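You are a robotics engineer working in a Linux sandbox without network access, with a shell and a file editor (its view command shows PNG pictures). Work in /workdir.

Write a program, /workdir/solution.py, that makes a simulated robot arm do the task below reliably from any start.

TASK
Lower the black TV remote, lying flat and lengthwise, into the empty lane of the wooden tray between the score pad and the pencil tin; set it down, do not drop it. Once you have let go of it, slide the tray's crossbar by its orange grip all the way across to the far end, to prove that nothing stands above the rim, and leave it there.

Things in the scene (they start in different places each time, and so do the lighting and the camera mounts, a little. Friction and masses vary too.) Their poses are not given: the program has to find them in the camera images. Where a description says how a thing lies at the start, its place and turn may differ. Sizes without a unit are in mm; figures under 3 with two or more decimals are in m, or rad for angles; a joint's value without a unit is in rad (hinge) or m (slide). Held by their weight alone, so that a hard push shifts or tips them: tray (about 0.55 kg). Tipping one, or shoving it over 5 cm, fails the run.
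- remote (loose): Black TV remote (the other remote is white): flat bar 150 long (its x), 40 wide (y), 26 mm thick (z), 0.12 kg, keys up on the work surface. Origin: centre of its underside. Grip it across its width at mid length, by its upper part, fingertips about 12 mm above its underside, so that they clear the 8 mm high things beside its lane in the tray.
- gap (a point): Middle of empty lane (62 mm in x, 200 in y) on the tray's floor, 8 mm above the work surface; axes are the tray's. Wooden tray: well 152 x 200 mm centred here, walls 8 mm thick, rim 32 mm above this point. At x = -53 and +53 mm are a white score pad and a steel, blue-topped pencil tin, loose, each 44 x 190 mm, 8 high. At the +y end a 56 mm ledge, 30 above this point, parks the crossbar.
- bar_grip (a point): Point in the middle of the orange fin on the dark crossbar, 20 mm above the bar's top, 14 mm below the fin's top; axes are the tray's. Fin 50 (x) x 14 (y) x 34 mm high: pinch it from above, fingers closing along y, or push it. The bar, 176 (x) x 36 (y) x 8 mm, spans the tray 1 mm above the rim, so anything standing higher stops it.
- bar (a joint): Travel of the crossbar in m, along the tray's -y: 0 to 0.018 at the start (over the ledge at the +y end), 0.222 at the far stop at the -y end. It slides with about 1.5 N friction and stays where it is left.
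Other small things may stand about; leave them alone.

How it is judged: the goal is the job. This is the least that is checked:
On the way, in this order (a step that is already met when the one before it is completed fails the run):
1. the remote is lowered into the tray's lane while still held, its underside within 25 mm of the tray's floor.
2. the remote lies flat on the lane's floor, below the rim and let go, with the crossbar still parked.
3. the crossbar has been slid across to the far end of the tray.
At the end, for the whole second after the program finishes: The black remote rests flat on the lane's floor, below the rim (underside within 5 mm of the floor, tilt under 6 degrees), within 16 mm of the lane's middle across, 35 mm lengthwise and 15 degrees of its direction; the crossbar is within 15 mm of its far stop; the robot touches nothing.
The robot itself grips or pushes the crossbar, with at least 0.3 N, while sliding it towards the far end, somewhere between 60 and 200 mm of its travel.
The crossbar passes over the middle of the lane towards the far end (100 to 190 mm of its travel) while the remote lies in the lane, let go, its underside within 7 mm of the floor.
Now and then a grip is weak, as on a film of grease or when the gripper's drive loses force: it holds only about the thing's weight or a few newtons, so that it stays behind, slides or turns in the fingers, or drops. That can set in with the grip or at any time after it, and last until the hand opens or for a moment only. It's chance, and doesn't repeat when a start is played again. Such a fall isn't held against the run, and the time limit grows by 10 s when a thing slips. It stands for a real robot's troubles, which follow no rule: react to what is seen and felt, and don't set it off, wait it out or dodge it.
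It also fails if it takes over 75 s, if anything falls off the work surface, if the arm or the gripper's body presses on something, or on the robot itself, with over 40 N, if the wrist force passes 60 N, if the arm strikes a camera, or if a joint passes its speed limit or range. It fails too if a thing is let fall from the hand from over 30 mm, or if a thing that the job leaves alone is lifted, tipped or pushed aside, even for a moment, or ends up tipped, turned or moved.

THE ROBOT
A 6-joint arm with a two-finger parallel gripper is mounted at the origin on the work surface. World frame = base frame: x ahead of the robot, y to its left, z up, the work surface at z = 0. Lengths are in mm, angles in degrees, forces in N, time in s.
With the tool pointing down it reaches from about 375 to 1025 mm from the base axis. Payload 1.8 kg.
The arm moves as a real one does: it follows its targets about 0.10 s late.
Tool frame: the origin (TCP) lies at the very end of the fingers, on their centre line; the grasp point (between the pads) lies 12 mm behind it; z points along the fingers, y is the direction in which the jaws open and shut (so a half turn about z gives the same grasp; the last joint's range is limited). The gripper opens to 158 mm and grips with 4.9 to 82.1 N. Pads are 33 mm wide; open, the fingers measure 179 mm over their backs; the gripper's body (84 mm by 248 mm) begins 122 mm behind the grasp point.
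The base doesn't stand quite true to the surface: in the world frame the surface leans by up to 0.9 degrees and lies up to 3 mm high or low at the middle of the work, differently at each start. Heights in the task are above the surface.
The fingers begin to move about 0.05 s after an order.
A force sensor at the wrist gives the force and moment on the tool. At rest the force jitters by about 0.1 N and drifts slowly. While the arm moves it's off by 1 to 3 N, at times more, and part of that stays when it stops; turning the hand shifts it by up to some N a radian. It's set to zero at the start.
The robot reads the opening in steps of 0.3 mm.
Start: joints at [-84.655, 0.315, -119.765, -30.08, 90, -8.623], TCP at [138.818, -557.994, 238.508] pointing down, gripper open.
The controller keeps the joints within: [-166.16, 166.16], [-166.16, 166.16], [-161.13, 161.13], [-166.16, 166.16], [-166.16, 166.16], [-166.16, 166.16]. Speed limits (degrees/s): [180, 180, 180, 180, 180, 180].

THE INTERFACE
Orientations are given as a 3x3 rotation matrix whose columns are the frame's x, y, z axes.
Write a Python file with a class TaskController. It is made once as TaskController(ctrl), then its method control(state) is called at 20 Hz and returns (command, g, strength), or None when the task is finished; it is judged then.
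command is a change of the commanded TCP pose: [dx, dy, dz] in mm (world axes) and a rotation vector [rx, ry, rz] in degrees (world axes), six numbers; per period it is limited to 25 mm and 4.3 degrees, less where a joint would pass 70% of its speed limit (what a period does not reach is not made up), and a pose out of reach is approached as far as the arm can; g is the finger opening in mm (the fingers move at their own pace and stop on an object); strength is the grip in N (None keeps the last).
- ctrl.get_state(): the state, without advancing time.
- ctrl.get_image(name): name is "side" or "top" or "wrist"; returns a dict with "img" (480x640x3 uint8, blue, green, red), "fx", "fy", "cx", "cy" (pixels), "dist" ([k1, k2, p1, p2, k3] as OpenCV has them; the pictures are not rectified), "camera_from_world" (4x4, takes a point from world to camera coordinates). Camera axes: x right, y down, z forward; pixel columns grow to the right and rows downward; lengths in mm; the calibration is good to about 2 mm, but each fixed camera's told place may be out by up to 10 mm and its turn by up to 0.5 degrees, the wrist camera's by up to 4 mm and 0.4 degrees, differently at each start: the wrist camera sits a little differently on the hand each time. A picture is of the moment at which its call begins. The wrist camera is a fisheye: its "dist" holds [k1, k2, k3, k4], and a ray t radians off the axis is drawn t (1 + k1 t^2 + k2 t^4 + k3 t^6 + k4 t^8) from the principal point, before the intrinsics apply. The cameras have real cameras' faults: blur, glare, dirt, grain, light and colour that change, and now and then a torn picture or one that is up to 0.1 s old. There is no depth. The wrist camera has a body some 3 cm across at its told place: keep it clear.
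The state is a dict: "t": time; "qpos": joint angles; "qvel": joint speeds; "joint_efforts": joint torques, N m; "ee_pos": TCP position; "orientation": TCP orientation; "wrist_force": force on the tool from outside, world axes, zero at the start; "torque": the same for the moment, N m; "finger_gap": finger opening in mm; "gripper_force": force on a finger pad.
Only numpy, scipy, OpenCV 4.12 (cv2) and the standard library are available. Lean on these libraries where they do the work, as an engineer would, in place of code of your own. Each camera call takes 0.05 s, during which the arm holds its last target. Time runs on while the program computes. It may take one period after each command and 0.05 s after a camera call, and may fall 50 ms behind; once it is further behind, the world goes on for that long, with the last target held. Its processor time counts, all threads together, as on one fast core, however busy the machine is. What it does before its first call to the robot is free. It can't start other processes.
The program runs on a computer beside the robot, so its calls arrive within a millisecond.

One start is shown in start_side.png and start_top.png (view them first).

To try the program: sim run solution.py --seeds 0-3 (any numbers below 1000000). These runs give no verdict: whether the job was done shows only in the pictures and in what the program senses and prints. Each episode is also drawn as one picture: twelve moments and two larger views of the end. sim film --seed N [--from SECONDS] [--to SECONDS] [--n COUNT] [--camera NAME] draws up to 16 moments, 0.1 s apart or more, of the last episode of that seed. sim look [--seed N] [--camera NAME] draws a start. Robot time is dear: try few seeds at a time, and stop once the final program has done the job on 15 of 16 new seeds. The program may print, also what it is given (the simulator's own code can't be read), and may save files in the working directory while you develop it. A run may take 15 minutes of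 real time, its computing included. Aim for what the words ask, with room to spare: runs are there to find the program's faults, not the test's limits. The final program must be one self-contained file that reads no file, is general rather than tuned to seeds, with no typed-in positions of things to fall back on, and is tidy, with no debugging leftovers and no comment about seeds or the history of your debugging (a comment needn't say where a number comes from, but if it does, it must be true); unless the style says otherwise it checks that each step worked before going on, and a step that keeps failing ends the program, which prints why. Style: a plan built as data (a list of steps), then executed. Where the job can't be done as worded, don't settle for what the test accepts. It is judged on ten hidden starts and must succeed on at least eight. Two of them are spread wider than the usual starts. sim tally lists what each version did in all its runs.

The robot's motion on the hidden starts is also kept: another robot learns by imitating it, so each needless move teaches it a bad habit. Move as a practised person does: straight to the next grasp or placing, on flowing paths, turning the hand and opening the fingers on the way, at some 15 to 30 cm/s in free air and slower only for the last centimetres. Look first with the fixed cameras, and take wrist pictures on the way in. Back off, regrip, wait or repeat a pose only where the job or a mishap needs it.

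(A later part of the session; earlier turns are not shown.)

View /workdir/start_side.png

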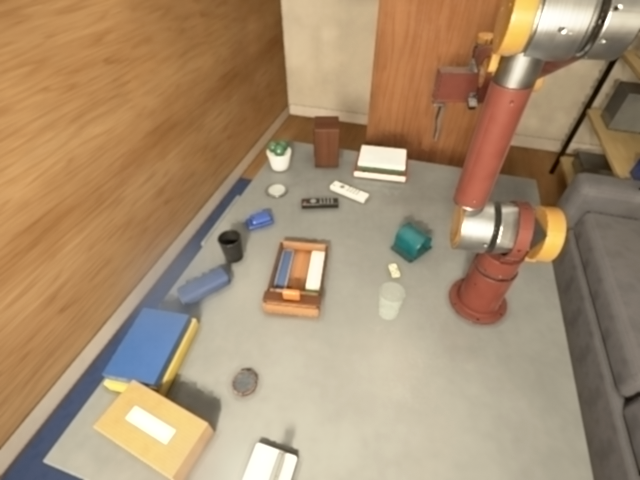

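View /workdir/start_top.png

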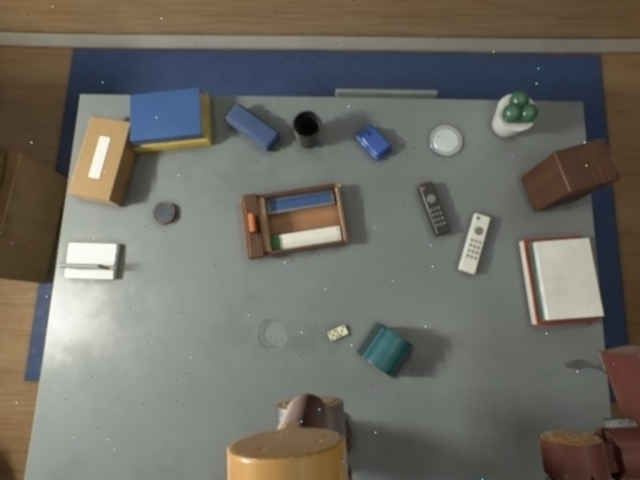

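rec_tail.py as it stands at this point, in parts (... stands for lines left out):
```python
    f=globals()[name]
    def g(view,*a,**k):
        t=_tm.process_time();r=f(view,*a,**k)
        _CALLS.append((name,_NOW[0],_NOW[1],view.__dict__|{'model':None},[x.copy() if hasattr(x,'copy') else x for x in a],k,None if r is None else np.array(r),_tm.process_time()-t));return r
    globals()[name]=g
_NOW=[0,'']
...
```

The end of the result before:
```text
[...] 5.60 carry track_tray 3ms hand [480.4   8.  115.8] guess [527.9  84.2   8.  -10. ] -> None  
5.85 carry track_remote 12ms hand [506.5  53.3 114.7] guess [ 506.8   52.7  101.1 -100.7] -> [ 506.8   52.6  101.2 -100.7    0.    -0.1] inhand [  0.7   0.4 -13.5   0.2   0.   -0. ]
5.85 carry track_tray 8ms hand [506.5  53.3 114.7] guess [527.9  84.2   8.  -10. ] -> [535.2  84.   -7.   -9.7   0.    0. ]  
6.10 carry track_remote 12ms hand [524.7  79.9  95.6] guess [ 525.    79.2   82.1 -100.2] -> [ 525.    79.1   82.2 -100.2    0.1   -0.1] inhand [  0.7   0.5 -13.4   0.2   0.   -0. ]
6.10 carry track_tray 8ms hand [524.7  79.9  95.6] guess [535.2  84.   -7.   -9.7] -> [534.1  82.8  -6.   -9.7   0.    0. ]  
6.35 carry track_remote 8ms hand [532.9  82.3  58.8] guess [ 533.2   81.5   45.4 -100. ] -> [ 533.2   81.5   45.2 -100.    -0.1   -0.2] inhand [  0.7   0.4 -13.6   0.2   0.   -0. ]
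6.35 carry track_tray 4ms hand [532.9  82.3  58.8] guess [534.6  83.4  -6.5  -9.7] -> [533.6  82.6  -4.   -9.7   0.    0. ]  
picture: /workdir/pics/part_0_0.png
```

```bash
cd /workdir; cat > ov.py <<'E'
from show import *
log,calls,pics=rec(sys.argv[1]);out=[]
for n,t,step,v,a,k,r,dt in calls:
    if n!='track_tray':continue
    v=mk(v);T=a[0] if r is None else r
    E=S.tray_edges(S.apply(np.linalg.inv(T),v.centre));P=S.apply(T,E[:,0]);vis=v.sees(P,a[-1]);uv=v.project(P)
    for im in(v.image,cv2.cvtColor(np.clip(S.warmth(v)*1.5+100,0,255).astype(np.uint8),8)):
        o=cv2.resize(im[110:310,230:430],None,fx=3,fy=3,interpolation=cv2.INTER_CUBIC)
        for p,b in zip(uv,vis): cv2.circle(o,tuple(((p-[230,110]+.5)*3-.5).round().astype(int)),1,(0,255,0) if b else (0,0,255),-1)
        out.append(o)
cv2.imwrite('m.png',grid(out[-6:][0::2]+out[-6:][1::2],3))
E
python3 ov.py _
```

View /workdir/m.png

View /workdir/pics/part_0_0.png

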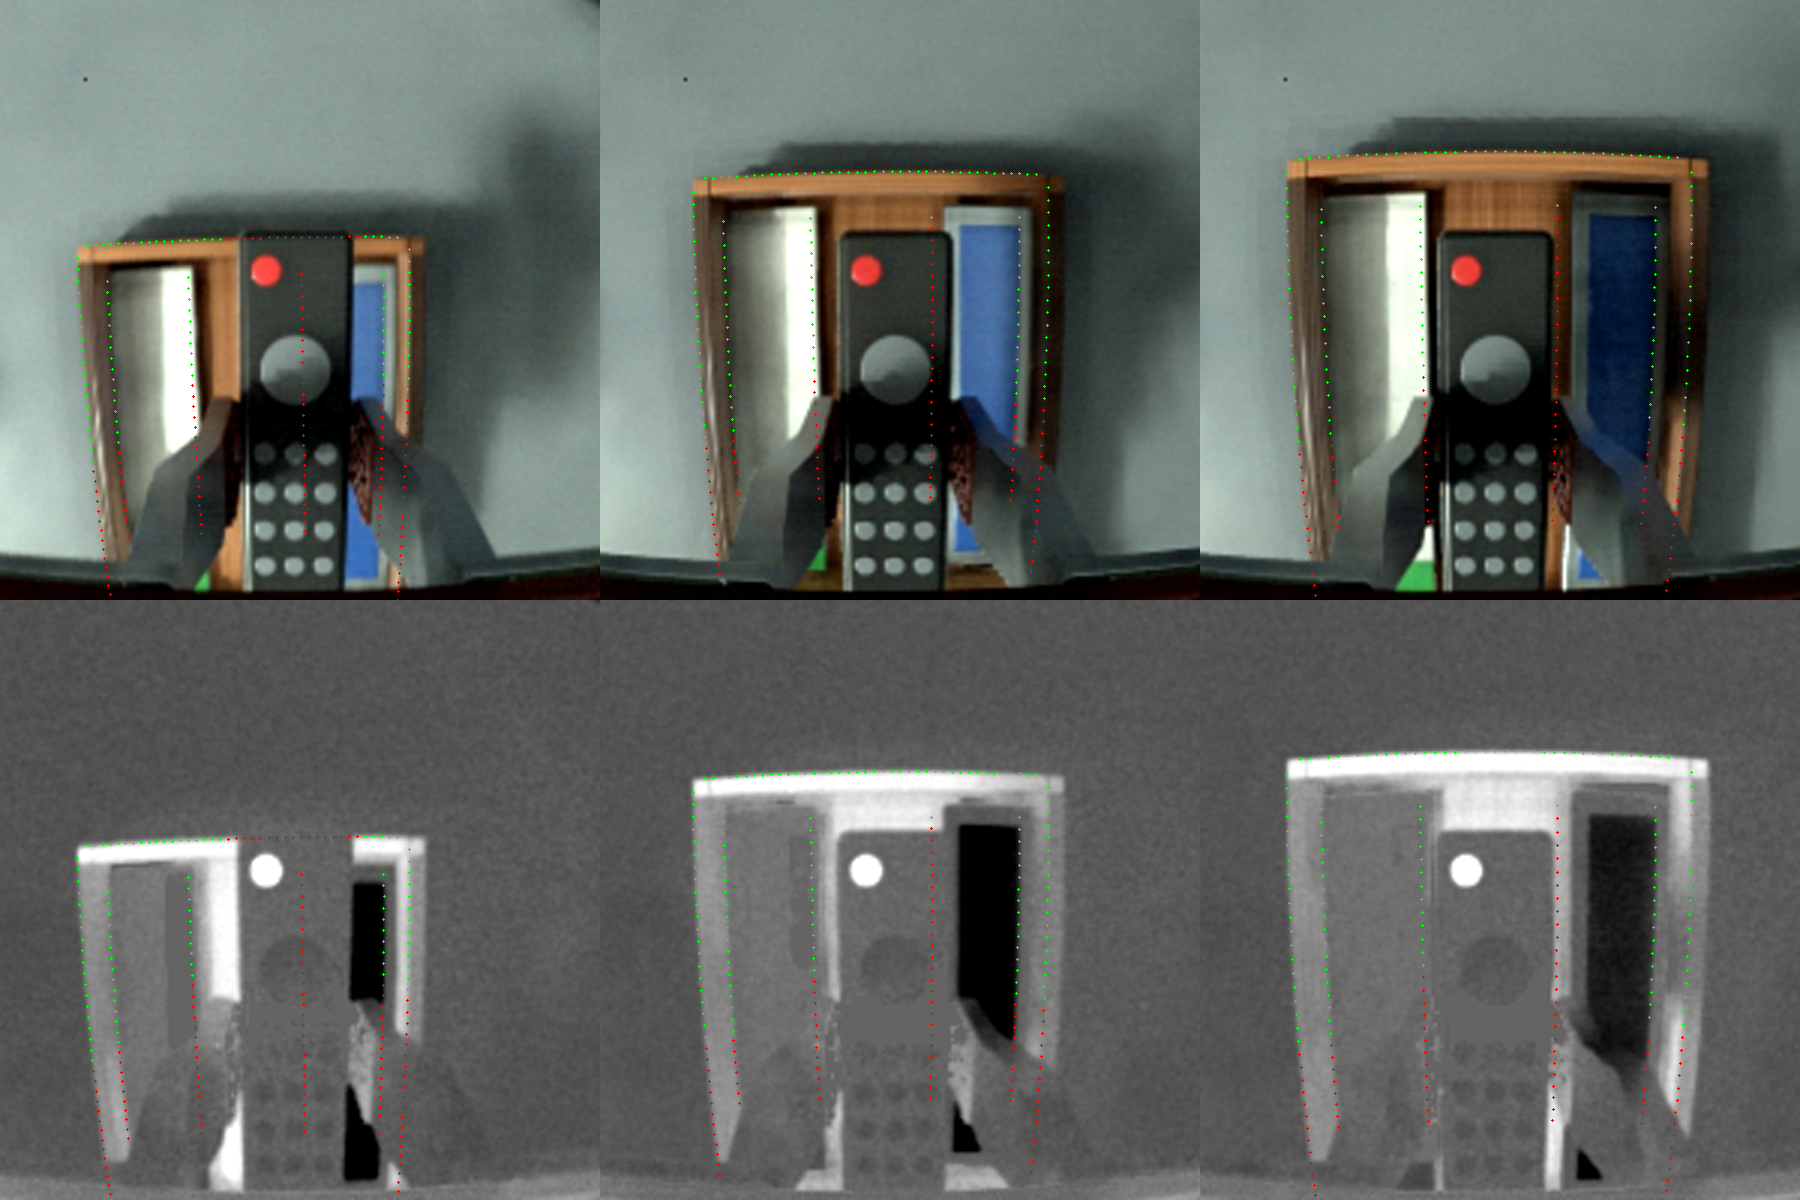

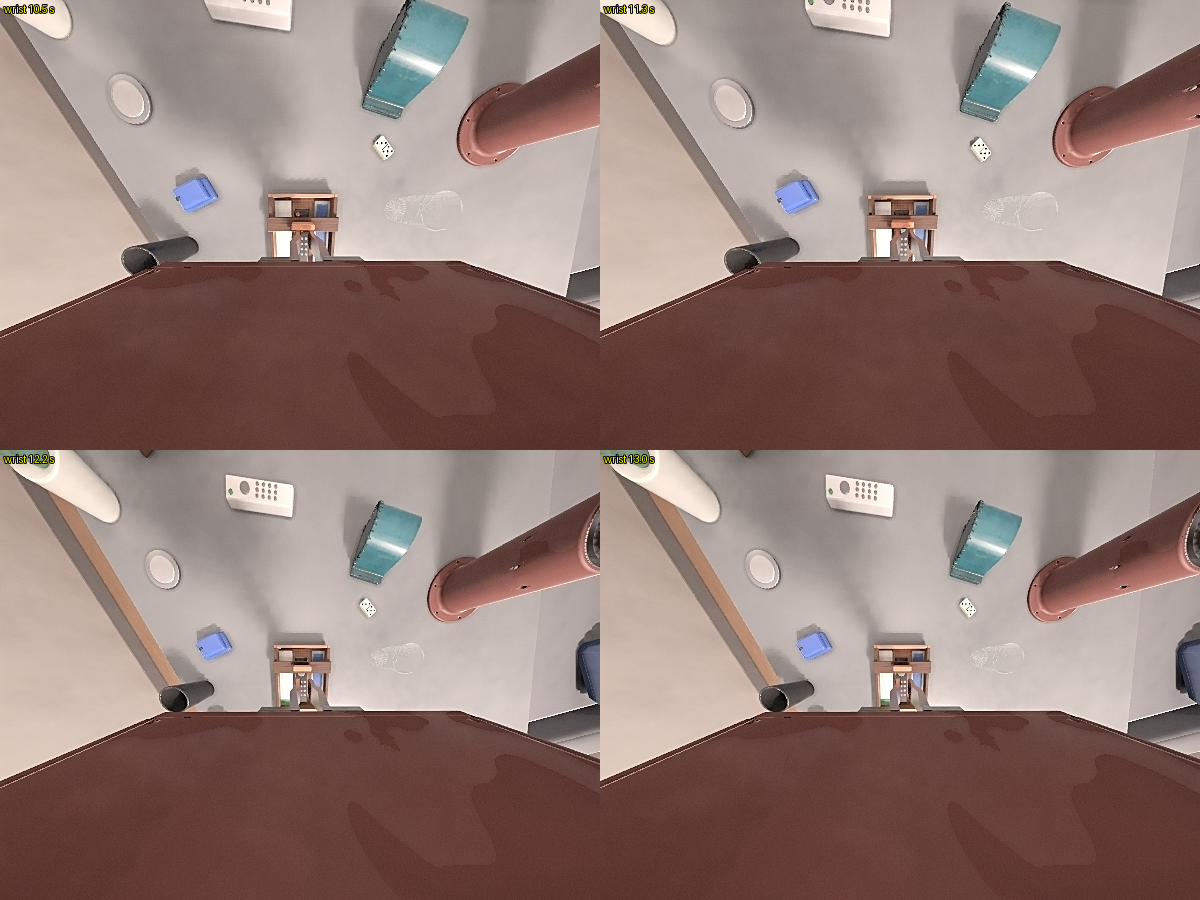

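```bash
cd /workdir; sim film --seed 0 --from 8.6 --to 11.0 --n 12 --camera top; ls pics
```

```text
picture: /workdir/pics/part_1_0.png
film_25_0.png
film_27_0.png
film_27_1.png
film_28_1.png
look_1.png
look_2.png
look_3.png
look_4.png
look_5.png
look_6.png
look_7.png
look_8.png
part_0_0.png
part_1_0.png
```

View /workdir/pics/part_1_0.png

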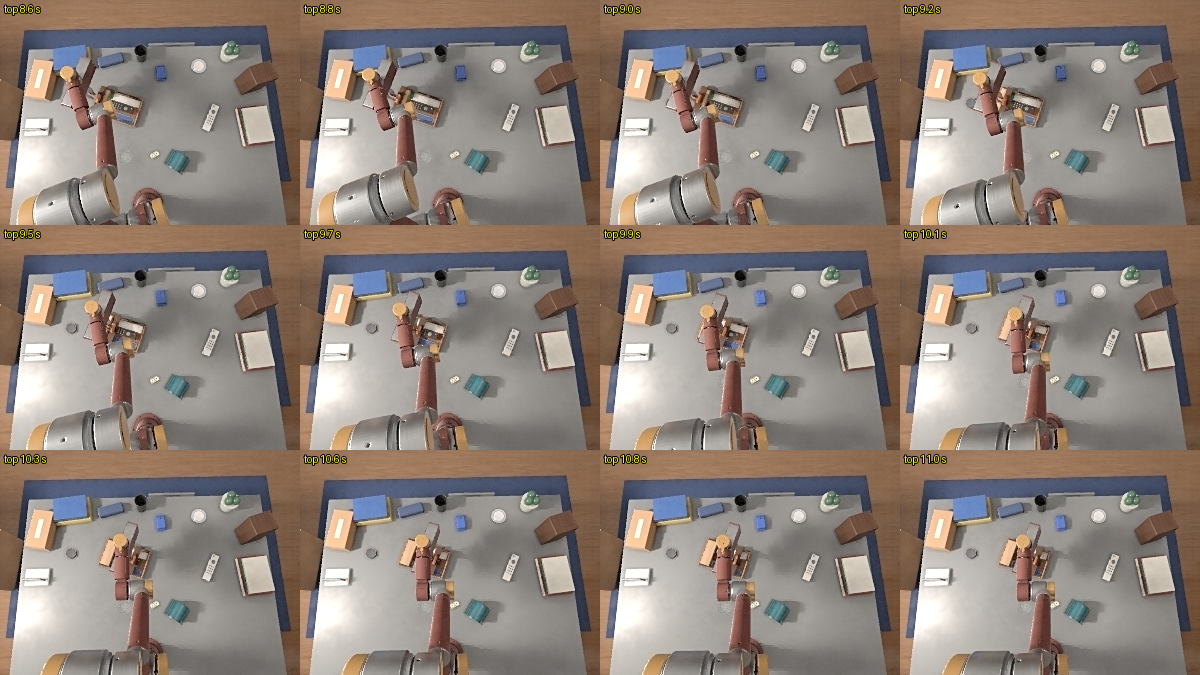

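```bash
cd /workdir; python3 -c "
from show import *
log,im=pickle.load(open('data/survey.pkl','rb'))
T=S.frame(543.2,142.8,11.8,np.radians(-19.4));out=[]
for k,z in((12,8),(14,8),(12,41),(14,41),(12,75),(14,75)):
    v=S.View(im[k][2],np.array([.8,1,-.4]));o=v.rectify(T@S.frame(0,30,z),(100,150),1/3).astype(np.uint8)
    for x in range(-100,101,10): cv2.line(o,(300+3*x,0),(300+3*x,900 if x%50==0 else 10),(0,0,0))
    for y in range(-120,181,10): cv2.line(o,(0,450+3*(y-30)),(600 if y%50==0 else 10,450+3*(y-30)),(0,0,0))
    out.append(o)
cv2.imwrite('m.png',grid(out[0::2]+out[1::2],3))
"
```

View /workdir/m.png

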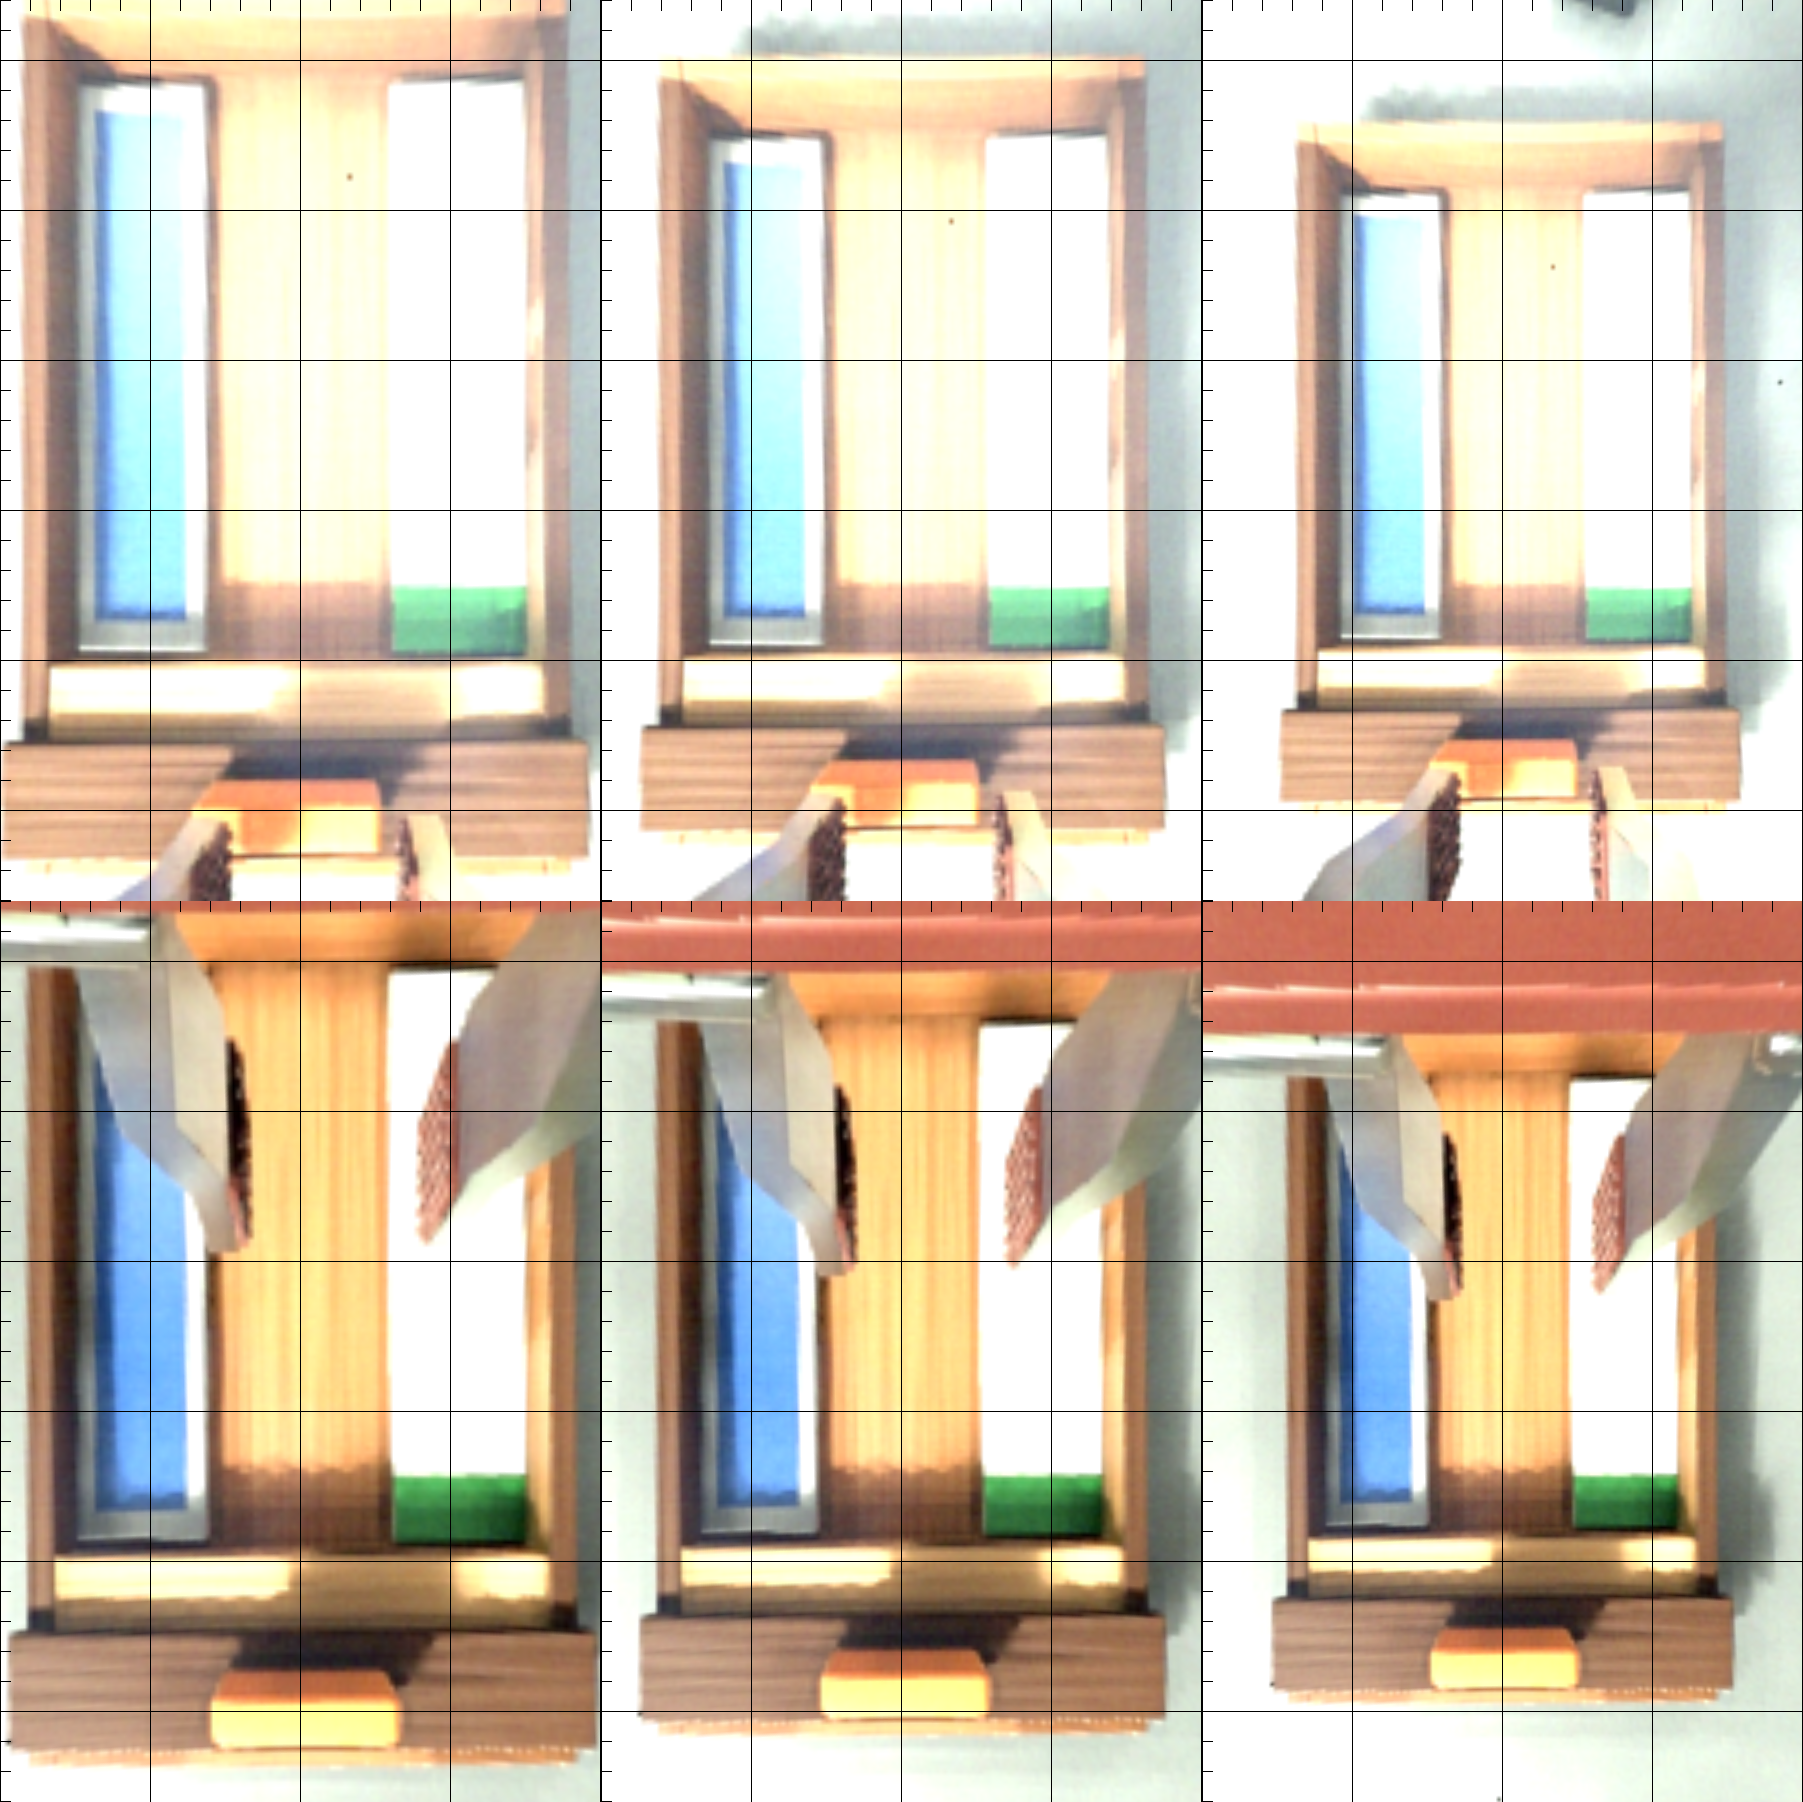

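```bash
cd /workdir; python3 - <<'E'
s=open('solution.py').read()
def between(a,b,new):
    global s
    i=s.index(a);j=s.index(b,i) if b else len(s);s=s[:i]+new+s[j:]
between('# Choices','# ---------------------------------------------------------------- geometry','''# Choices
SPEED, TURN_RATE, ACCELERATION = 270.0, np.radians(70), 900.0
DESCENT_SPEED, PUSH_SPEED, CREEP_SPEED = 140.0, 150.0, 22.0
GRIP_HEIGHT, GRIP_FORCE = 12.0, 16.0
OPEN_GAP, PUSH_GAP = 64.0, 16.0
HOVER, CARRY_HEIGHT = 100.0, 105.0
CREEP_HEIGHT = 12.0
TOUCH_FORCE, KNOCK_FORCE = 4.0, 9.0
LOOK_INTERVAL = 0.14


class StepFailed(Exception):
    """A step's check did not pass."""


''')
between('def median_frame','def limited','''def distance(first, second):
    return np.linalg.norm(first[:3, 3] - second[:3, 3])


class Sightings(list):
    """Frames of one thing from pictures taken on the move, any of which may be stale or torn."""

    @property
    def best(self):
        yaw = pose_of(self[-1])[3]
        return frame(*np.median([pose_of(f, yaw) for f in self], axis=0))

    @property
    def settled(self):
        return len(self) > 3 or any(distance(self[-1], other) < 2.5 for other in self[:-1])


''')
between('def search(view','def search_remote','''def search(view, start, height, reach, turns, scale, feature, templates):
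    """Best match of the templates around a frame, over shifts and turns: (score, frame, template's index)."""
    half = np.array(templates[0].shape[1::-1]) * scale / 2 + reach
    best = (-1.0, start, 0)
    for turn in turns:
        turned = start @ frame(yaw=turn)
        picture = feature(view.rectify(turned @ frame(z=height), half, scale))
        for index, template in enumerate(templates):
            score, offset = best_match(picture, template)
            if score > best[0]:
                best = (score, turned @ frame(*offset * scale), index)
    return best


''')
between('    templates = [(template, 0.0)] + either','def search_tray','''    score, found, reversed_ = search(view, start, KEY_HEIGHT, reach, turns, scale,
                                     lambda bgr: detail(cv2.log(bgr[..., 2] + 20)),
                                     [template] + either_way * [template[::-1, ::-1].copy()])
    return score, found @ frame(yaw=np.pi * reversed_)


''')
between('def search_tray','def fit_keys','''def search_tray(view, start, reach, turns, scale):
    """Look for warm wood holding a white and a blue strip: (score, frame, the tin's side as +-1)."""
    x, y = patch_grid((114, 186), scale)
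    templates, tin_sides = [], (1, -1)
    for tin in tin_sides:
        template = np.zeros(x.shape + (2,), np.float32)
        parts = [(0, 28, 84, 136, (0.7, 0)), (-53 * tin, 0, 22, 95, (0, 0.2)),      # wood, pad
                 (53 * tin, 0, 20, 93, (-0.6, 0)), (0, 130, 25, 8, (1.2, 0.05))]    # tin, fin
        for middle_x, middle_y, half_x, half_y, look in parts:
            inside = coverage(np.minimum(half_x - abs(x - middle_x), half_y - abs(y - middle_y)), scale)
            template += inside[..., None] * (np.float32(look) - template)
        templates.append(template)

    def warmth_and_light(bgr):
        blue, green, red = cv2.split(cv2.log(bgr + 8))
        return cv2.merge([red - blue, 0.3 * green])

    score, found, index = search(view, start, 20.0, reach, turns, scale, warmth_and_light, templates)
    return score, found, tin_sides[index]


''')
between('def track_remote','def wrist_camera_shift','''def track_remote(view, guess, reach, turns=(0.0,), may_tilt=False, either_way=False):
    """The remote's frame in a wrist picture, looked for near a guess, or None."""
    score, found = search_remote(view, guess, reach, turns, 1.8, either_way)
    return fit_keys(view, found, may_tilt) if score > 0.35 else None


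def edge(first, last, normal, spacing):
    """Samples along a straight edge: rows of (point, tangent, normal)."""
    span = np.subtract(last, first)
    length = np.linalg.norm(span)
    points = np.linspace(first, last, int(length / spacing) + 1)
    return np.stack(np.broadcast_arrays(points, span / length, normal), axis=1)


def edge_slopes(view, values, place, edges, reach):
    """Slope of values across each sample of a frame's edges: (distances along the normal, slopes)."""
    along = np.arange(-reach - EDGE_STEP, reach + 1.5 * EDGE_STEP, EDGE_STEP)
    pixels = view.project(apply(place, edges[:, 0]))
    direction = view.project(apply(place, edges[:, 0] + edges[:, 2])) - pixels
    samples = pixels[:, None] + along[None, :, None] * direction[:, None]
    profile = map_coordinates(values, [samples[..., 1], samples[..., 0]], order=1, mode="nearest")
    return along[1:-1], cv2.GaussianBlur(profile[:, 2:] - profile[:, :-2], (7, 1), 1.2)


def edge_jacobian(view, place, edges):
    """How far each sample seems to move along its normal when the frame changes its x, y, z and yaw."""
    points, tangents, normals = edges.transpose(1, 0, 2)
    planes = np.cross(tangents, points - apply(np.linalg.inv(place), view.centre))
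    planes /= np.sum(planes * normals, axis=1, keepdims=True)
    return np.c_[planes, np.cross(points, planes)[:, 2]]


def vote_edges(view, values, start, edges, changes):
    """Of the changes (x, y, z, yaw) to a frame, take the one that puts most of its edges on rises of values."""
    offsets = changes @ edge_jacobian(view, start, edges).T
    along, slope = edge_slopes(view, values, start, edges, np.ceil(abs(offsets).max()))
    support = cv2.GaussianBlur(np.tanh(slope / np.percentile(abs(slope), 90).clip(0.1)), (7, 1), 1.5)
    votes = support[np.arange(len(edges)), np.rint((offsets - along[0]) / EDGE_STEP).astype(int)].sum(axis=1)
    return start @ frame(*changes[votes.argmax()])


def fit_edges(view, values, start, edges, reach, stiffness):
    """Shift and turn a frame until its edges lie on rises of values: (frame, which samples agree).

    stiffness holds x, y, z and yaw to the start, in mm of edge error for each mm or radian."""
    along, slope = edge_slopes(view, values, start, edges, reach)
    rise, peak = slope.max(axis=1), along[slope.argmax(axis=1)]
    mass = np.maximum(slope - 0.5 * rise[:, None], 0) * (abs(along - peak[:, None]) <= 2) + 1e-9
    offsets = mass @ along / mass.sum(axis=1)
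    weight = np.clip(rise / max(np.median(rise), 1e-3), 0, 1) * (abs(peak) < reach)
    jacobian = edge_jacobian(view, start, edges)
    system = np.vstack([jacobian * weight[:, None], np.diag(stiffness)])
    wanted = np.r_[offsets * weight, np.zeros(4)]
    change = least_squares(lambda c: system @ c - wanted, np.zeros(4), lambda c: system.copy(), loss="soft_l1",
                           f_scale=0.5, x_scale=[1, 1, 3, 0.01], ftol=1e-3, max_nfev=12).x
    return start @ frame(*change), (abs(jacobian @ change - offsets) < 1.5) & (weight > 0.2)


def tray_edges(eye, tin_side):
    """The tray's colour edges as seen from eye; the normals point to the warmer side."""
    z = -FLOOR if eye[1] < -108 else RIM
    edges = [edge((-78, -108, z), (78, -108, z), (0, 1, 0), 4)]
    for side in (1, -1):
        across = side * eye[0]
        lines = [(84, -1, -FLOOR if across > 84 else RIM, -102, 96, 4)]      # wall against the table
        if side == tin_side:
            lines.append((38, -1, 8, -78, 78, 6))                            # the tin's blue top
        else:
            lines.append((31, -1, 0 if across < 31 else 8, -88, 64, 6))      # pad against the lane
        if across < 60:
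            lines.append((68 if side == tin_side else 75, 1, 8, -78, 64, 6))
        edges += [edge((side * x, first, z), (side * x, last, z), (side * inward, 0, 0), spacing)
                  for x, inward, z, first, last, spacing in lines]
    return np.concatenate(edges)


def warmth(view):
    blue, _, red = cv2.split(view.image)
    return cv2.subtract(red, blue, dtype=cv2.CV_32F)


def track_tray(view, guess, tin_side, remote):
    """The tray's frame from its edges in a wrist picture, looked for within 16 mm of a guess, or None."""
    values = warmth(view)
    edges = tray_edges(apply(np.linalg.inv(guess), view.centre), tin_side)
    edges = edges[view.sees(apply(guess, edges[:, 0]), remote)]
    if len(edges) < 50:
        return None
    shifts = np.arange(-16, 17, 2.0)
    changes = np.stack(np.meshgrid(shifts, shifts, [-5, 0, 5], np.radians([-2.5, 0, 2.5])), axis=-1).reshape(-1, 4)
    found = vote_edges(view, values, guess, edges, changes)
    for reach in (3.5, 2.5):
        found, agree = fit_edges(view, values, found, edges, reach, [0.02, 0.02, 0.1, 2.0])
    x, y, _ = edges[agree, 0].T
    far_wall = y == -108
    support = min(sum(far_wall), sum(x[~far_wall] > 0), sum(x[~far_wall] < 0))
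    return found if agree.mean() > 0.55 and support >= 10 and abs(found[2, 3] - guess[2, 3]) < 11 else None


def track_bar(view, tray):
    """Travel of the crossbar near the far end, from its back edge against the pad and the tin, or None."""
    reach = 35.0
    middle = BAR_TRAVEL - reach + 10
    y = BAR_HOME - middle + BAR_HALF
    edges = np.concatenate([edge((40 * side, y, BAR_TOP), (68 * side, y, BAR_TOP), (0, -1, 0), 3) for side in (1, -1)])
    along, slope = edge_slopes(view, warmth(view), tray, edges, reach)
    best = slope.mean(axis=0).argmax()
    agreeing = abs(along[slope.argmax(axis=1)] - along[best]) < 3
    return middle + along[best] if agreeing.mean() > 0.4 else None


''')
s=s.replace("BAR_HOME, BAR_TRAVEL, FIN_HALF = 138.0, 222.0, 7.0","BAR_HOME, BAR_TRAVEL, BAR_HALF, FIN_HALF = 138.0, 222.0, 18.0, 7.0")
s=s.replace("LOOK_INTERVAL = 0.14\n","LOOK_INTERVAL = 0.14\nEDGE_STEP = 0.5\n")
between('def wrist_angle','# ---------------------------------------------------------------- the job','''def wrist_angle(position, yaw):
    """The last joint's angle with the hand pointing down."""
    return np.arctan2(position[1], position[0]) - np.arcsin(SHOULDER_OFFSET / np.hypot(*position[:2])) - yaw


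def tray_height(points):
    """Height of the tray and what is on it, below points given in its frame."""
    x, y = abs(points[:, 0]), points[:, 1]
    return np.select([(x < 25) & (y > 113) & (y < 145), (x < 88) & (y > 102) & (y < 156),
                      (x < 31) & (abs(y) < 100), (x < 76) & (abs(y) < 100), (x < 84) & (y > -108) & (y < 164)],
                     [FIN_TOP, BAR_TOP, 0, 8, RIM], -FLOOR)


''')
between('class Job:','class TaskController','''class Job:
    """The steps of the job: generators that raise StepFailed when their check does not pass.

    A recovery is a generator too; it returns the name of the step at which to go on."""

    def __init__(self, arm):
        self.arm = arm
        self.remote = self.tray = None      # frames in the world
        self.tin_side = None
        self.in_hand = None                 # the remote's frame in the hand's, while it is held
        self.disturbed = False              # the remote has been handled and may lie anyhow
        self.lowered = False                # it has been held just above the lane's floor
        self.travel = 0.0                   # the least that the crossbar has travelled

    # -- finding and gripping the remote

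    def survey(self):
        """Find the tray and the remote with the fixed cameras, and true up the wrist camera."""
        arm = self.arm
        wrist = View(arm.still_picture("wrist", 3), 0.0, arm.hand, arm.gap)
        arm.camera_from_hand = wrist.from_world @ arm.hand
        arm.camera_shift = wrist_camera_shift(wrist)
        for name in ("top", "side"):
            view = View(arm.still_picture(name, 3))
            if self.tray is None:
                score, tray, _ = search_tray(view, frame(*WORK_MIDDLE, FLOOR), WORK_REACH,
                                             np.radians(np.arange(-60, 61, 5)), 6.0)
                if score > 0.5:
                    _, self.tray, self.tin_side = search_tray(view, tray, 12, np.radians(np.arange(-5, 6)), 3.0)
            if self.remote is None:
                self.remote = locate_remote(view)
            if self.tray is not None and self.remote is not None:
                return
        yield
        raise StepFailed("the fixed cameras do not show the " + ("tray" if self.tray is None else "black remote"))

    def choose_grasp(self):
        """The hand's pose at the grasp, and the opening: mid length, unless the tray is in the fingers' way."""
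        now, final = self.arm.path.goal[3], pose_of(self.tray)[3] - np.pi / 2
        remote = pose_of(self.remote)
        remote[5] = 0

        def yaw_for(turn):
            return final + wrap(remote[3] + turn - final)

        def turning(turn):
            yaw = yaw_for(turn)
            return abs(yaw - now) + abs(final - yaw) + 10 * (abs(wrist_angle(remote, yaw)) > WRIST_RANGE)

        turn = min((0.0, np.pi), key=turning)
        for height, gap, shift in product((GRIP_HEIGHT, 16, 19), (OPEN_GAP, 54, 48), (0, -15, 15, -30, 30, -42)):
            hand = frame(*remote) @ frame(z=height, yaw=turn) @ frame(shift)
            outline = list(product(np.linspace(-19, 19, 7), np.linspace(20, gap / 2 + 13, 5), [0]))
            tips = apply(relative(self.tray, hand), np.r_[outline, np.negative(outline)])
            if not self.disturbed or np.all(tips[:, 2] > tray_height(tips) + 1):
                return pose_of(hand, yaw_for(turn)), gap
        raise StepFailed("the tray leaves the fingers no room beside the remote")

    def reach_remote(self):
        """Swing over the remote and down around it, steering by wrist pictures."""
        arm, path = self.arm, self.arm.path
        goal, arm.opening = self.choose_grasp()
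        grasp = frame(*goal)
        change = goal - path.goal
        descent = grasp[:3, 2] * -np.clip(-change[2], 0, HOVER)
        over = arm.travel(change - np.r_[descent, 0, 0, 0], arm.clock)
        path.add(descent, max(arm.clock, over - 0.35), DESCENT_SPEED)
        sightings = Sightings([self.remote] * self.disturbed)
        while arm.moving:
            height = relative(grasp, arm.hand)[2, 3]
            if height < 55 and not sightings:
                raise StepFailed("the wrist camera does not find the remote")
            if height < 55 and arm.force_rise(UP) > KNOCK_FORCE:
                arm.hold_here()
                raise StepFailed("the fingers met something beside the remote")
            near = arm.clock > over - 0.45 and arm.would_see(apply(self.remote, KEY_POINTS[1:]))
            if near and height > 35 and not sightings.settled and arm.may_look():
                turns = (0.0,) if sightings else np.radians([-4, 0, 4])
                found = track_remote(arm.look(), self.remote, 32, turns, self.disturbed, either_way=not sightings)
                if found is not None:
                    sightings.append(found)
                    grasp = self.correct_remote(sightings.best, grasp)
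                    arm.steer(grasp)
            yield
        if distance(arm.hand, grasp) > 6:
            raise StepFailed("the hand did not get to the remote")

    def correct_remote(self, remote, grasp):
        """Take a better estimate of the remote; returns the grasp moved with it."""
        old, new = pose_of(self.remote), pose_of(remote)
        if not self.disturbed:
            self.tray[:3, 3] += (new - old)[:3] * [1, 1, 0.5]       # both were seen with one camera's error
        self.remote = remote
        change = new - old
        return frame(*pose_of(grasp) + np.r_[change[:3], wrap(change[3], np.pi), 0, 0])

    def grip(self):
        arm = self.arm
        opened, arm.opening = arm.gap, 0.0
        deadline, before = arm.clock + 1.5, np.inf
        while arm.clock < deadline and not (before - arm.gap < 0.4 and arm.gap < opened - 4):
            before = arm.gap
            yield
        x, _, z, yaw, pitch, _ = pose_of(relative(arm.hand, self.remote))
        self.in_hand = frame(x, 0, z, np.pi * round(yaw / np.pi), pitch)
        self.disturbed = True
        self.check_held()

    def check_held(self):
        if abs(self.arm.gap - 2 * REMOTE_HALF[1]) > 4:
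            self.in_hand = None
            raise StepFailed(f"the remote is not between the fingers (opening {self.arm.gap:.0f} mm)")
        self.remote = self.arm.hand @ self.in_hand

    def see_in_hand(self, view):
        """Update how the remote sits between the fingers; False if the picture does not show it there."""
        found = track_remote(view, view.hand @ self.in_hand, 14, may_tilt=True)
        if found is None:
            return False
        x, y, z, yaw, pitch, _ = pose_of(relative(view.hand, found))
        if z < -REMOTE_THICKNESS - 2 or abs(y) > 6:
            return False
        self.in_hand = frame(x, y, z, yaw, pitch)
        return True

    # -- laying it in the lane

    def placing(self, height):
        """The hand's frame that holds the remote level, at this height over the lane's middle."""
        yaw = -np.pi / 2 if self.in_hand[0, 0] > 0 else np.pi / 2
        return self.tray @ frame(z=height, yaw=yaw) @ np.linalg.inv(self.in_hand)

    def height_in_lane(self):
        return relative(self.tray, self.remote)[2, 3]

    def carry(self):
        """Lift the remote, take it over the lane and lower it nearly to the floor."""
        arm, path = self.arm, self.arm.path
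        change = pose_of(self.placing(CREEP_HEIGHT), pose_of(self.tray)[3] - np.pi / 2) - path.goal
        lift = max(CARRY_HEIGHT - FLOOR - self.height_in_lane(), 0)
        lifted = path.add(lift * UP, arm.clock)
        over = max(arm.travel(change * [1, 1, 0, 1, 1, 1], arm.clock + 0.3), lifted + 0.25)
        down = path.add((change[2] - lift) * UP, over - 0.35, DESCENT_SPEED)
        sightings, unseen, seen = Sightings(), 0, False
        while arm.clock < down - 0.25:
            self.check_held()
            height = self.height_in_lane()
            if arm.clock > over and height < RIM + 20 and not sightings:
                raise StepFailed("the wrist camera does not find the tray")
            if arm.clock > over and arm.force_rise(UP) > KNOCK_FORCE:
                arm.hold_here()
                raise StepFailed("the remote met something above the lane")
            near = arm.clock > over - 0.35 and arm.would_see(apply(self.tray, [[84, 0, RIM], [-84, 0, RIM]]))
            if near and not (sightings.settled and seen) and arm.may_look():
                view = arm.look()
                seen = self.see_in_hand(view)
                unseen = 0 if seen else unseen + 1
                if unseen == 3:
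                    raise StepFailed("the remote is not seen in the hand")
                found = track_tray(view, self.tray, self.tin_side, view.hand @ self.in_hand)
                if found is not None:
                    sightings.append(found)
                    self.tray = sightings.best
                arm.steer(self.placing(CREEP_HEIGHT))
            yield

    def set_down(self):
        """Creep down until the floor is felt, or is seen to have pushed the remote up between the fingers."""
        arm = self.arm
        arm.path.add(-(CREEP_HEIGHT + 7) * UP, arm.clock, CREEP_SPEED)
        while arm.moving:
            self.check_held()
            self.lowered |= self.height_in_lane() < 15
            if arm.force_rise(UP) > TOUCH_FORCE and self.height_in_lane() < CREEP_HEIGHT:
                arm.hold_here()
                return
            yield
        before = self.in_hand[2, 3]
        if not self.see_in_hand(arm.look()) or self.in_hand[2, 3] < before + 1.5:
            self.tray[2, 3] += self.height_in_lane()
            raise StepFailed("the lane's floor was not felt")

    def release(self):
        arm = self.arm
        arm.opening = OPEN_GAP
        deadline = arm.clock + 1.5
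        while arm.gap < 2 * REMOTE_HALF[1] + 5:
            if arm.clock > deadline:
                raise StepFailed("the fingers do not open")
            yield
        self.in_hand = None

    def lies_in_lane(self):
        lying = relative(self.tray, self.remote)
        corners = apply(lying, list(product((-75, 75), (-20, 20), [0])))
        return np.all(abs(corners[:, :2]) < (33, 103)) and abs(lying[2, 3]) < 9 and tilt_of(lying) < 0.12

    # -- sliding the crossbar

    def pushing(self, travel):
        """The hand's frame with the fingers' edges on the fin, the crossbar being at this travel.

        The fingers sink along the way, so that their friction presses the light tray onto the table."""
        height = BAR_TOP + np.interp(travel, (0, BAR_TRAVEL), (23, 7))
        return self.tray @ frame(0, BAR_HOME - travel + FIN_HALF + FINGER_HALF_WIDTH, height, -np.pi / 2)

    def reach_fin(self):
        """Arch over the fin and down behind it, checking on the way that the remote lies in the lane."""
        arm, path = self.arm, self.arm.path
        change = pose_of(self.pushing(self.travel - 12), path.goal[3]) - path.goal
        lift = max(self.tray[2, 3] + FIN_TOP + 15 - path.goal[2], 0)
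        path.add(lift * UP, arm.clock)
        over = path.add(change * [1, 1, 0, 1, 1, 1], arm.clock + 0.25 * (lift > 10))
        down = path.add((change[2] - lift) * UP, max(over - 0.2, arm.clock))
        seated, looks = self.travel > 0, 0
        while arm.clock < down - 0.12 or not seated:
            if relative(self.tray, arm.hand)[2, 3] > RIM + 5:
                arm.opening = PUSH_GAP
            if not seated and arm.clock > over - 0.15 and arm.may_look():
                looks += 1
                seated = self.see_tray_and_remote(arm.look()) and self.lies_in_lane()
                if not seated and looks == 4:
                    raise StepFailed("the remote is not seen lying in the lane")
            yield

    def see_tray_and_remote(self, view):
        tray = track_tray(view, self.tray, self.tin_side, self.remote)
        remote = track_remote(view, self.remote, 25, np.radians([-4, 0, 4]), may_tilt=True)
        if remote is not None:
            self.remote = remote if tray is None else self.tray @ relative(tray, remote)
        return remote is not None

    def slide_bar(self):
        """Push the fin along the tray, and creep the last bit until the stop is felt."""
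        arm, path = self.arm, self.arm.path
        change = pose_of(self.pushing(max(BAR_TRAVEL - 9, self.travel - 10)), path.goal[3]) - path.goal
        braked = path.add(change, arm.clock, PUSH_SPEED)
        path.add(self.tray[:3, :3] @ [0, -18, -2], braked - 0.2, CREEP_SPEED)
        sliding = []
        while arm.moving:
            force = arm.state["gripper_force"]
            if force > 0.2:
                sliding.append(force)
            if len(sliding) > 5 and arm.clock > braked - 0.2 and force > 100 * np.median(sliding):
                arm.hold_here()
                return
            if arm.force_rise(self.tray[:3, 1]) > 2 * KNOCK_FORCE:
                arm.hold_here()
                raise StepFailed("the crossbar is blocked")
            yield

    def withdraw(self):
        """Lift the hand clear, and see that the crossbar is at its stop."""
        arm, path = self.arm, self.arm.path
        reached = relative(self.tray @ frame(y=BAR_HOME + FIN_HALF + FINGER_HALF_WIDTH), arm.hand)[1, 3]
        path.add(self.tray[:3, 1] * 10, arm.clock)
        path.add(45 * UP, arm.clock + 0.15)
        yield from arm.finish()
        self.travel = 150.0
        for _ in range(3):
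            view = arm.look()
            tray = track_tray(view, self.tray, self.tin_side, self.remote)
            travel = None if tray is None else track_bar(view, tray)
            if travel is not None:
                self.tray, self.travel = tray, travel
                if travel > BAR_TRAVEL - 6:
                    return
                raise StepFailed(f"the crossbar has only travelled {travel:.0f} mm")
            yield
        print("not seen")

    # -- recoveries

    def pause(self):
        for _ in range(4):
            yield

    def rise_to(self, height):
        arm = self.arm
        arm.path.add(max(self.tray[2, 3] - FLOOR + height - arm.path.goal[2], 0) * UP, arm.clock)
        yield from arm.finish()

    def search_below(self):
        """Look all round the remote's last known place for it, lying on the table or on something."""
        view = self.arm.look()
        turns = np.radians(np.arange(0, 180, 6))
        for height in (0, 16, 32, 48):
            start = frame(*self.remote[:2, 3], self.tray[2, 3] - FLOOR + height)
            score, found = search_remote(view, start, 130, turns, 2.2, True)
            if score > 0.35:
                for _ in range(2):
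                    found = None if found is None else track_remote(view, found, 6, np.radians([-3, 0, 3]), True)
                if found is not None:
                    self.remote = found
                    tray = track_tray(view, self.tray, self.tin_side, found)
                    self.tray = self.tray if tray is None else tray
                    return True
        return False

    def regain_remote(self):
        """After a mishap with the remote: go on if it is still held, else find where it lies."""
        arm, path = self.arm, self.arm.path
        path.brake(arm.clock)
        if self.in_hand is not None:
            return "carry"
        arm.opening = max(arm.opening, OPEN_GAP)
        yield from self.rise_to(CARRY_HEIGHT)
        found = self.search_below()
        if not found:
            vantage = pose_of(frame(*self.remote[:2, 3], 170, path.goal[3]) @ frame(-30), path.goal[3])
            arm.travel(vantage - path.goal, arm.clock)
            yield from arm.finish()
            found = self.search_below() or self.search_below()
        if not found:
            raise StepFailed("the remote is nowhere to be seen keys up")
        self.disturbed = True
        return "reach fin" if self.lowered and self.lies_in_lane() else "reach remote"

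    def return_to_fin(self):
        yield from self.rise_to(FLOOR + FIN_TOP + 15)
        return "reach fin"


Step = namedtuple("Step", "name action recovery attempts")

PLAN = [
    Step("survey", Job.survey, Job.pause, 4),
    Step("reach remote", Job.reach_remote, Job.regain_remote, 4),
    Step("grip", Job.grip, Job.regain_remote, 4),
    Step("carry", Job.carry, Job.regain_remote, 5),
    Step("set down", Job.set_down, Job.regain_remote, 3),
    Step("release", Job.release, Job.pause, 2),
    Step("reach fin", Job.reach_fin, Job.regain_remote, 3),
    Step("slide bar", Job.slide_bar, Job.return_to_fin, 2),
    Step("withdraw", Job.withdraw, Job.return_to_fin, 3),
]


''')
s=s.replace("                    yield from step.recovery(self.job)\n","                    resume = yield from step.recovery(self.job)\n").replace("names.index(step.resume)","names.index(resume or step.name)")
s=s.replace("def search_tray(view","""def locate_remote(view):
    \"\"\"The remote's frame, to some 15 mm, from a fixed camera's picture, or None.\"\"\"
    score, found = search_remote(view, frame(*WORK_MIDDLE), WORK_REACH, np.radians(np.arange(0, 180, 5)), 2.5, True)
    return search_remote(view, found, 8, np.radians(np.arange(-3, 4)), 2.5)[1] if score > 0.56 else None


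def search_tray(view""")
s=s.replace("from collections import deque, namedtuple\n","from collections import deque, namedtuple\nfrom itertools import product\n")
s=s.replace("FINGER_HALF_WIDTH = 16.5\n","FINGER_HALF_WIDTH = 16.5\nWORK_MIDDLE, WORK_REACH = (600.0, 0.0), 560.0      # the square searched in the fixed cameras' pictures\nUP = np.array([0.0, 0.0, 1.0])\n")
s=s.replace("KEY_HEIGHT = 26.5","REMOTE_THICKNESS, KEY_HEIGHT = 26.0, 26.5")
s=s.replace("""        along = np.array(self.forces) @ direction
        return along[-1] - np.median(along[:-2])""","""        along = np.array(self.forces) @ direction
        return along[-1] - np.median(along)""").replace("deque(maxlen=8)","deque(maxlen=11)")
open('solution.py','w').write(s)
s=open('rec_tail.py').read().replace("None if r is None else np.array(r)","None if r is None else np.array(r)");open('rec_tail.py','w').write(s)
s=open('ov.py').read().replace("v.centre));","v.centre),a[1]);");open('ov.py','w').write(s)
E
python3 - <<'E'
import sys;sys.path.insert(0,'/workdir')
from show import *
log,calls,pics=rec('_')
for n,t,step,v,a,k,r,dt in calls:
    if n=='track_tray': print(fm(S.track_tray(mk(v),S.frame(527.9,84.2,8,np.radians(-10)),-1,a[-1])))
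E
bash go.sh 0-3
```

```text
None
[530.6  85.    8.1  -9.8   0.    0. ]
[530.5  85.1   8.1  -9.8   0.    0. ]
[530.4  85.    8.3  -9.8   0.    0. ]
seed 0: ran (13.96 s, 0.56 s of it while the program computed)
  peaks (forces smoothed over 0.04 s; joint_speed as a share of its limit): {'wrist_N': 4.95, 'joint_speed': 0.29}
  printed:
    rec 222586_19993
    Done.
seed 1: ran (13.7 s, 0.55 s of it while the program computed)
  peaks (forces smoothed over 0.04 s; joint_speed as a share of its limit): {'wrist_N': 11.22, 'joint_speed': 0.35}
  printed:
    rec 222586_19994
    Done.
seed 2: ran (13.75 s, 0.55 s of it while the program computed)
  peaks (forces smoothed over 0.04 s; joint_speed as a share of its limit): {'wrist_N': 12.18, 'joint_speed': 0.41}
  printed:
    rec 222586_19997
    Done.
seed 3: ran (13.81 s, 0.56 s of it while the program computed)
  peaks (forces smoothed over 0.04 s; joint_speed as a share of its limit): {'wrist_N': 6.04, 'joint_speed': 0.31}
  printed:
    rec 222586_19998
    Done.
seed 0 drawn, picture: /workdir/pics/film_32_0.png
seed 1 drawn, picture: /workdir/pics/film_32_1.png
seed 2 drawn, picture: /workdir/pics/film_32_2.png
seed 3 drawn, picture: /workdir/pics/film_32_3.png
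4 run
```

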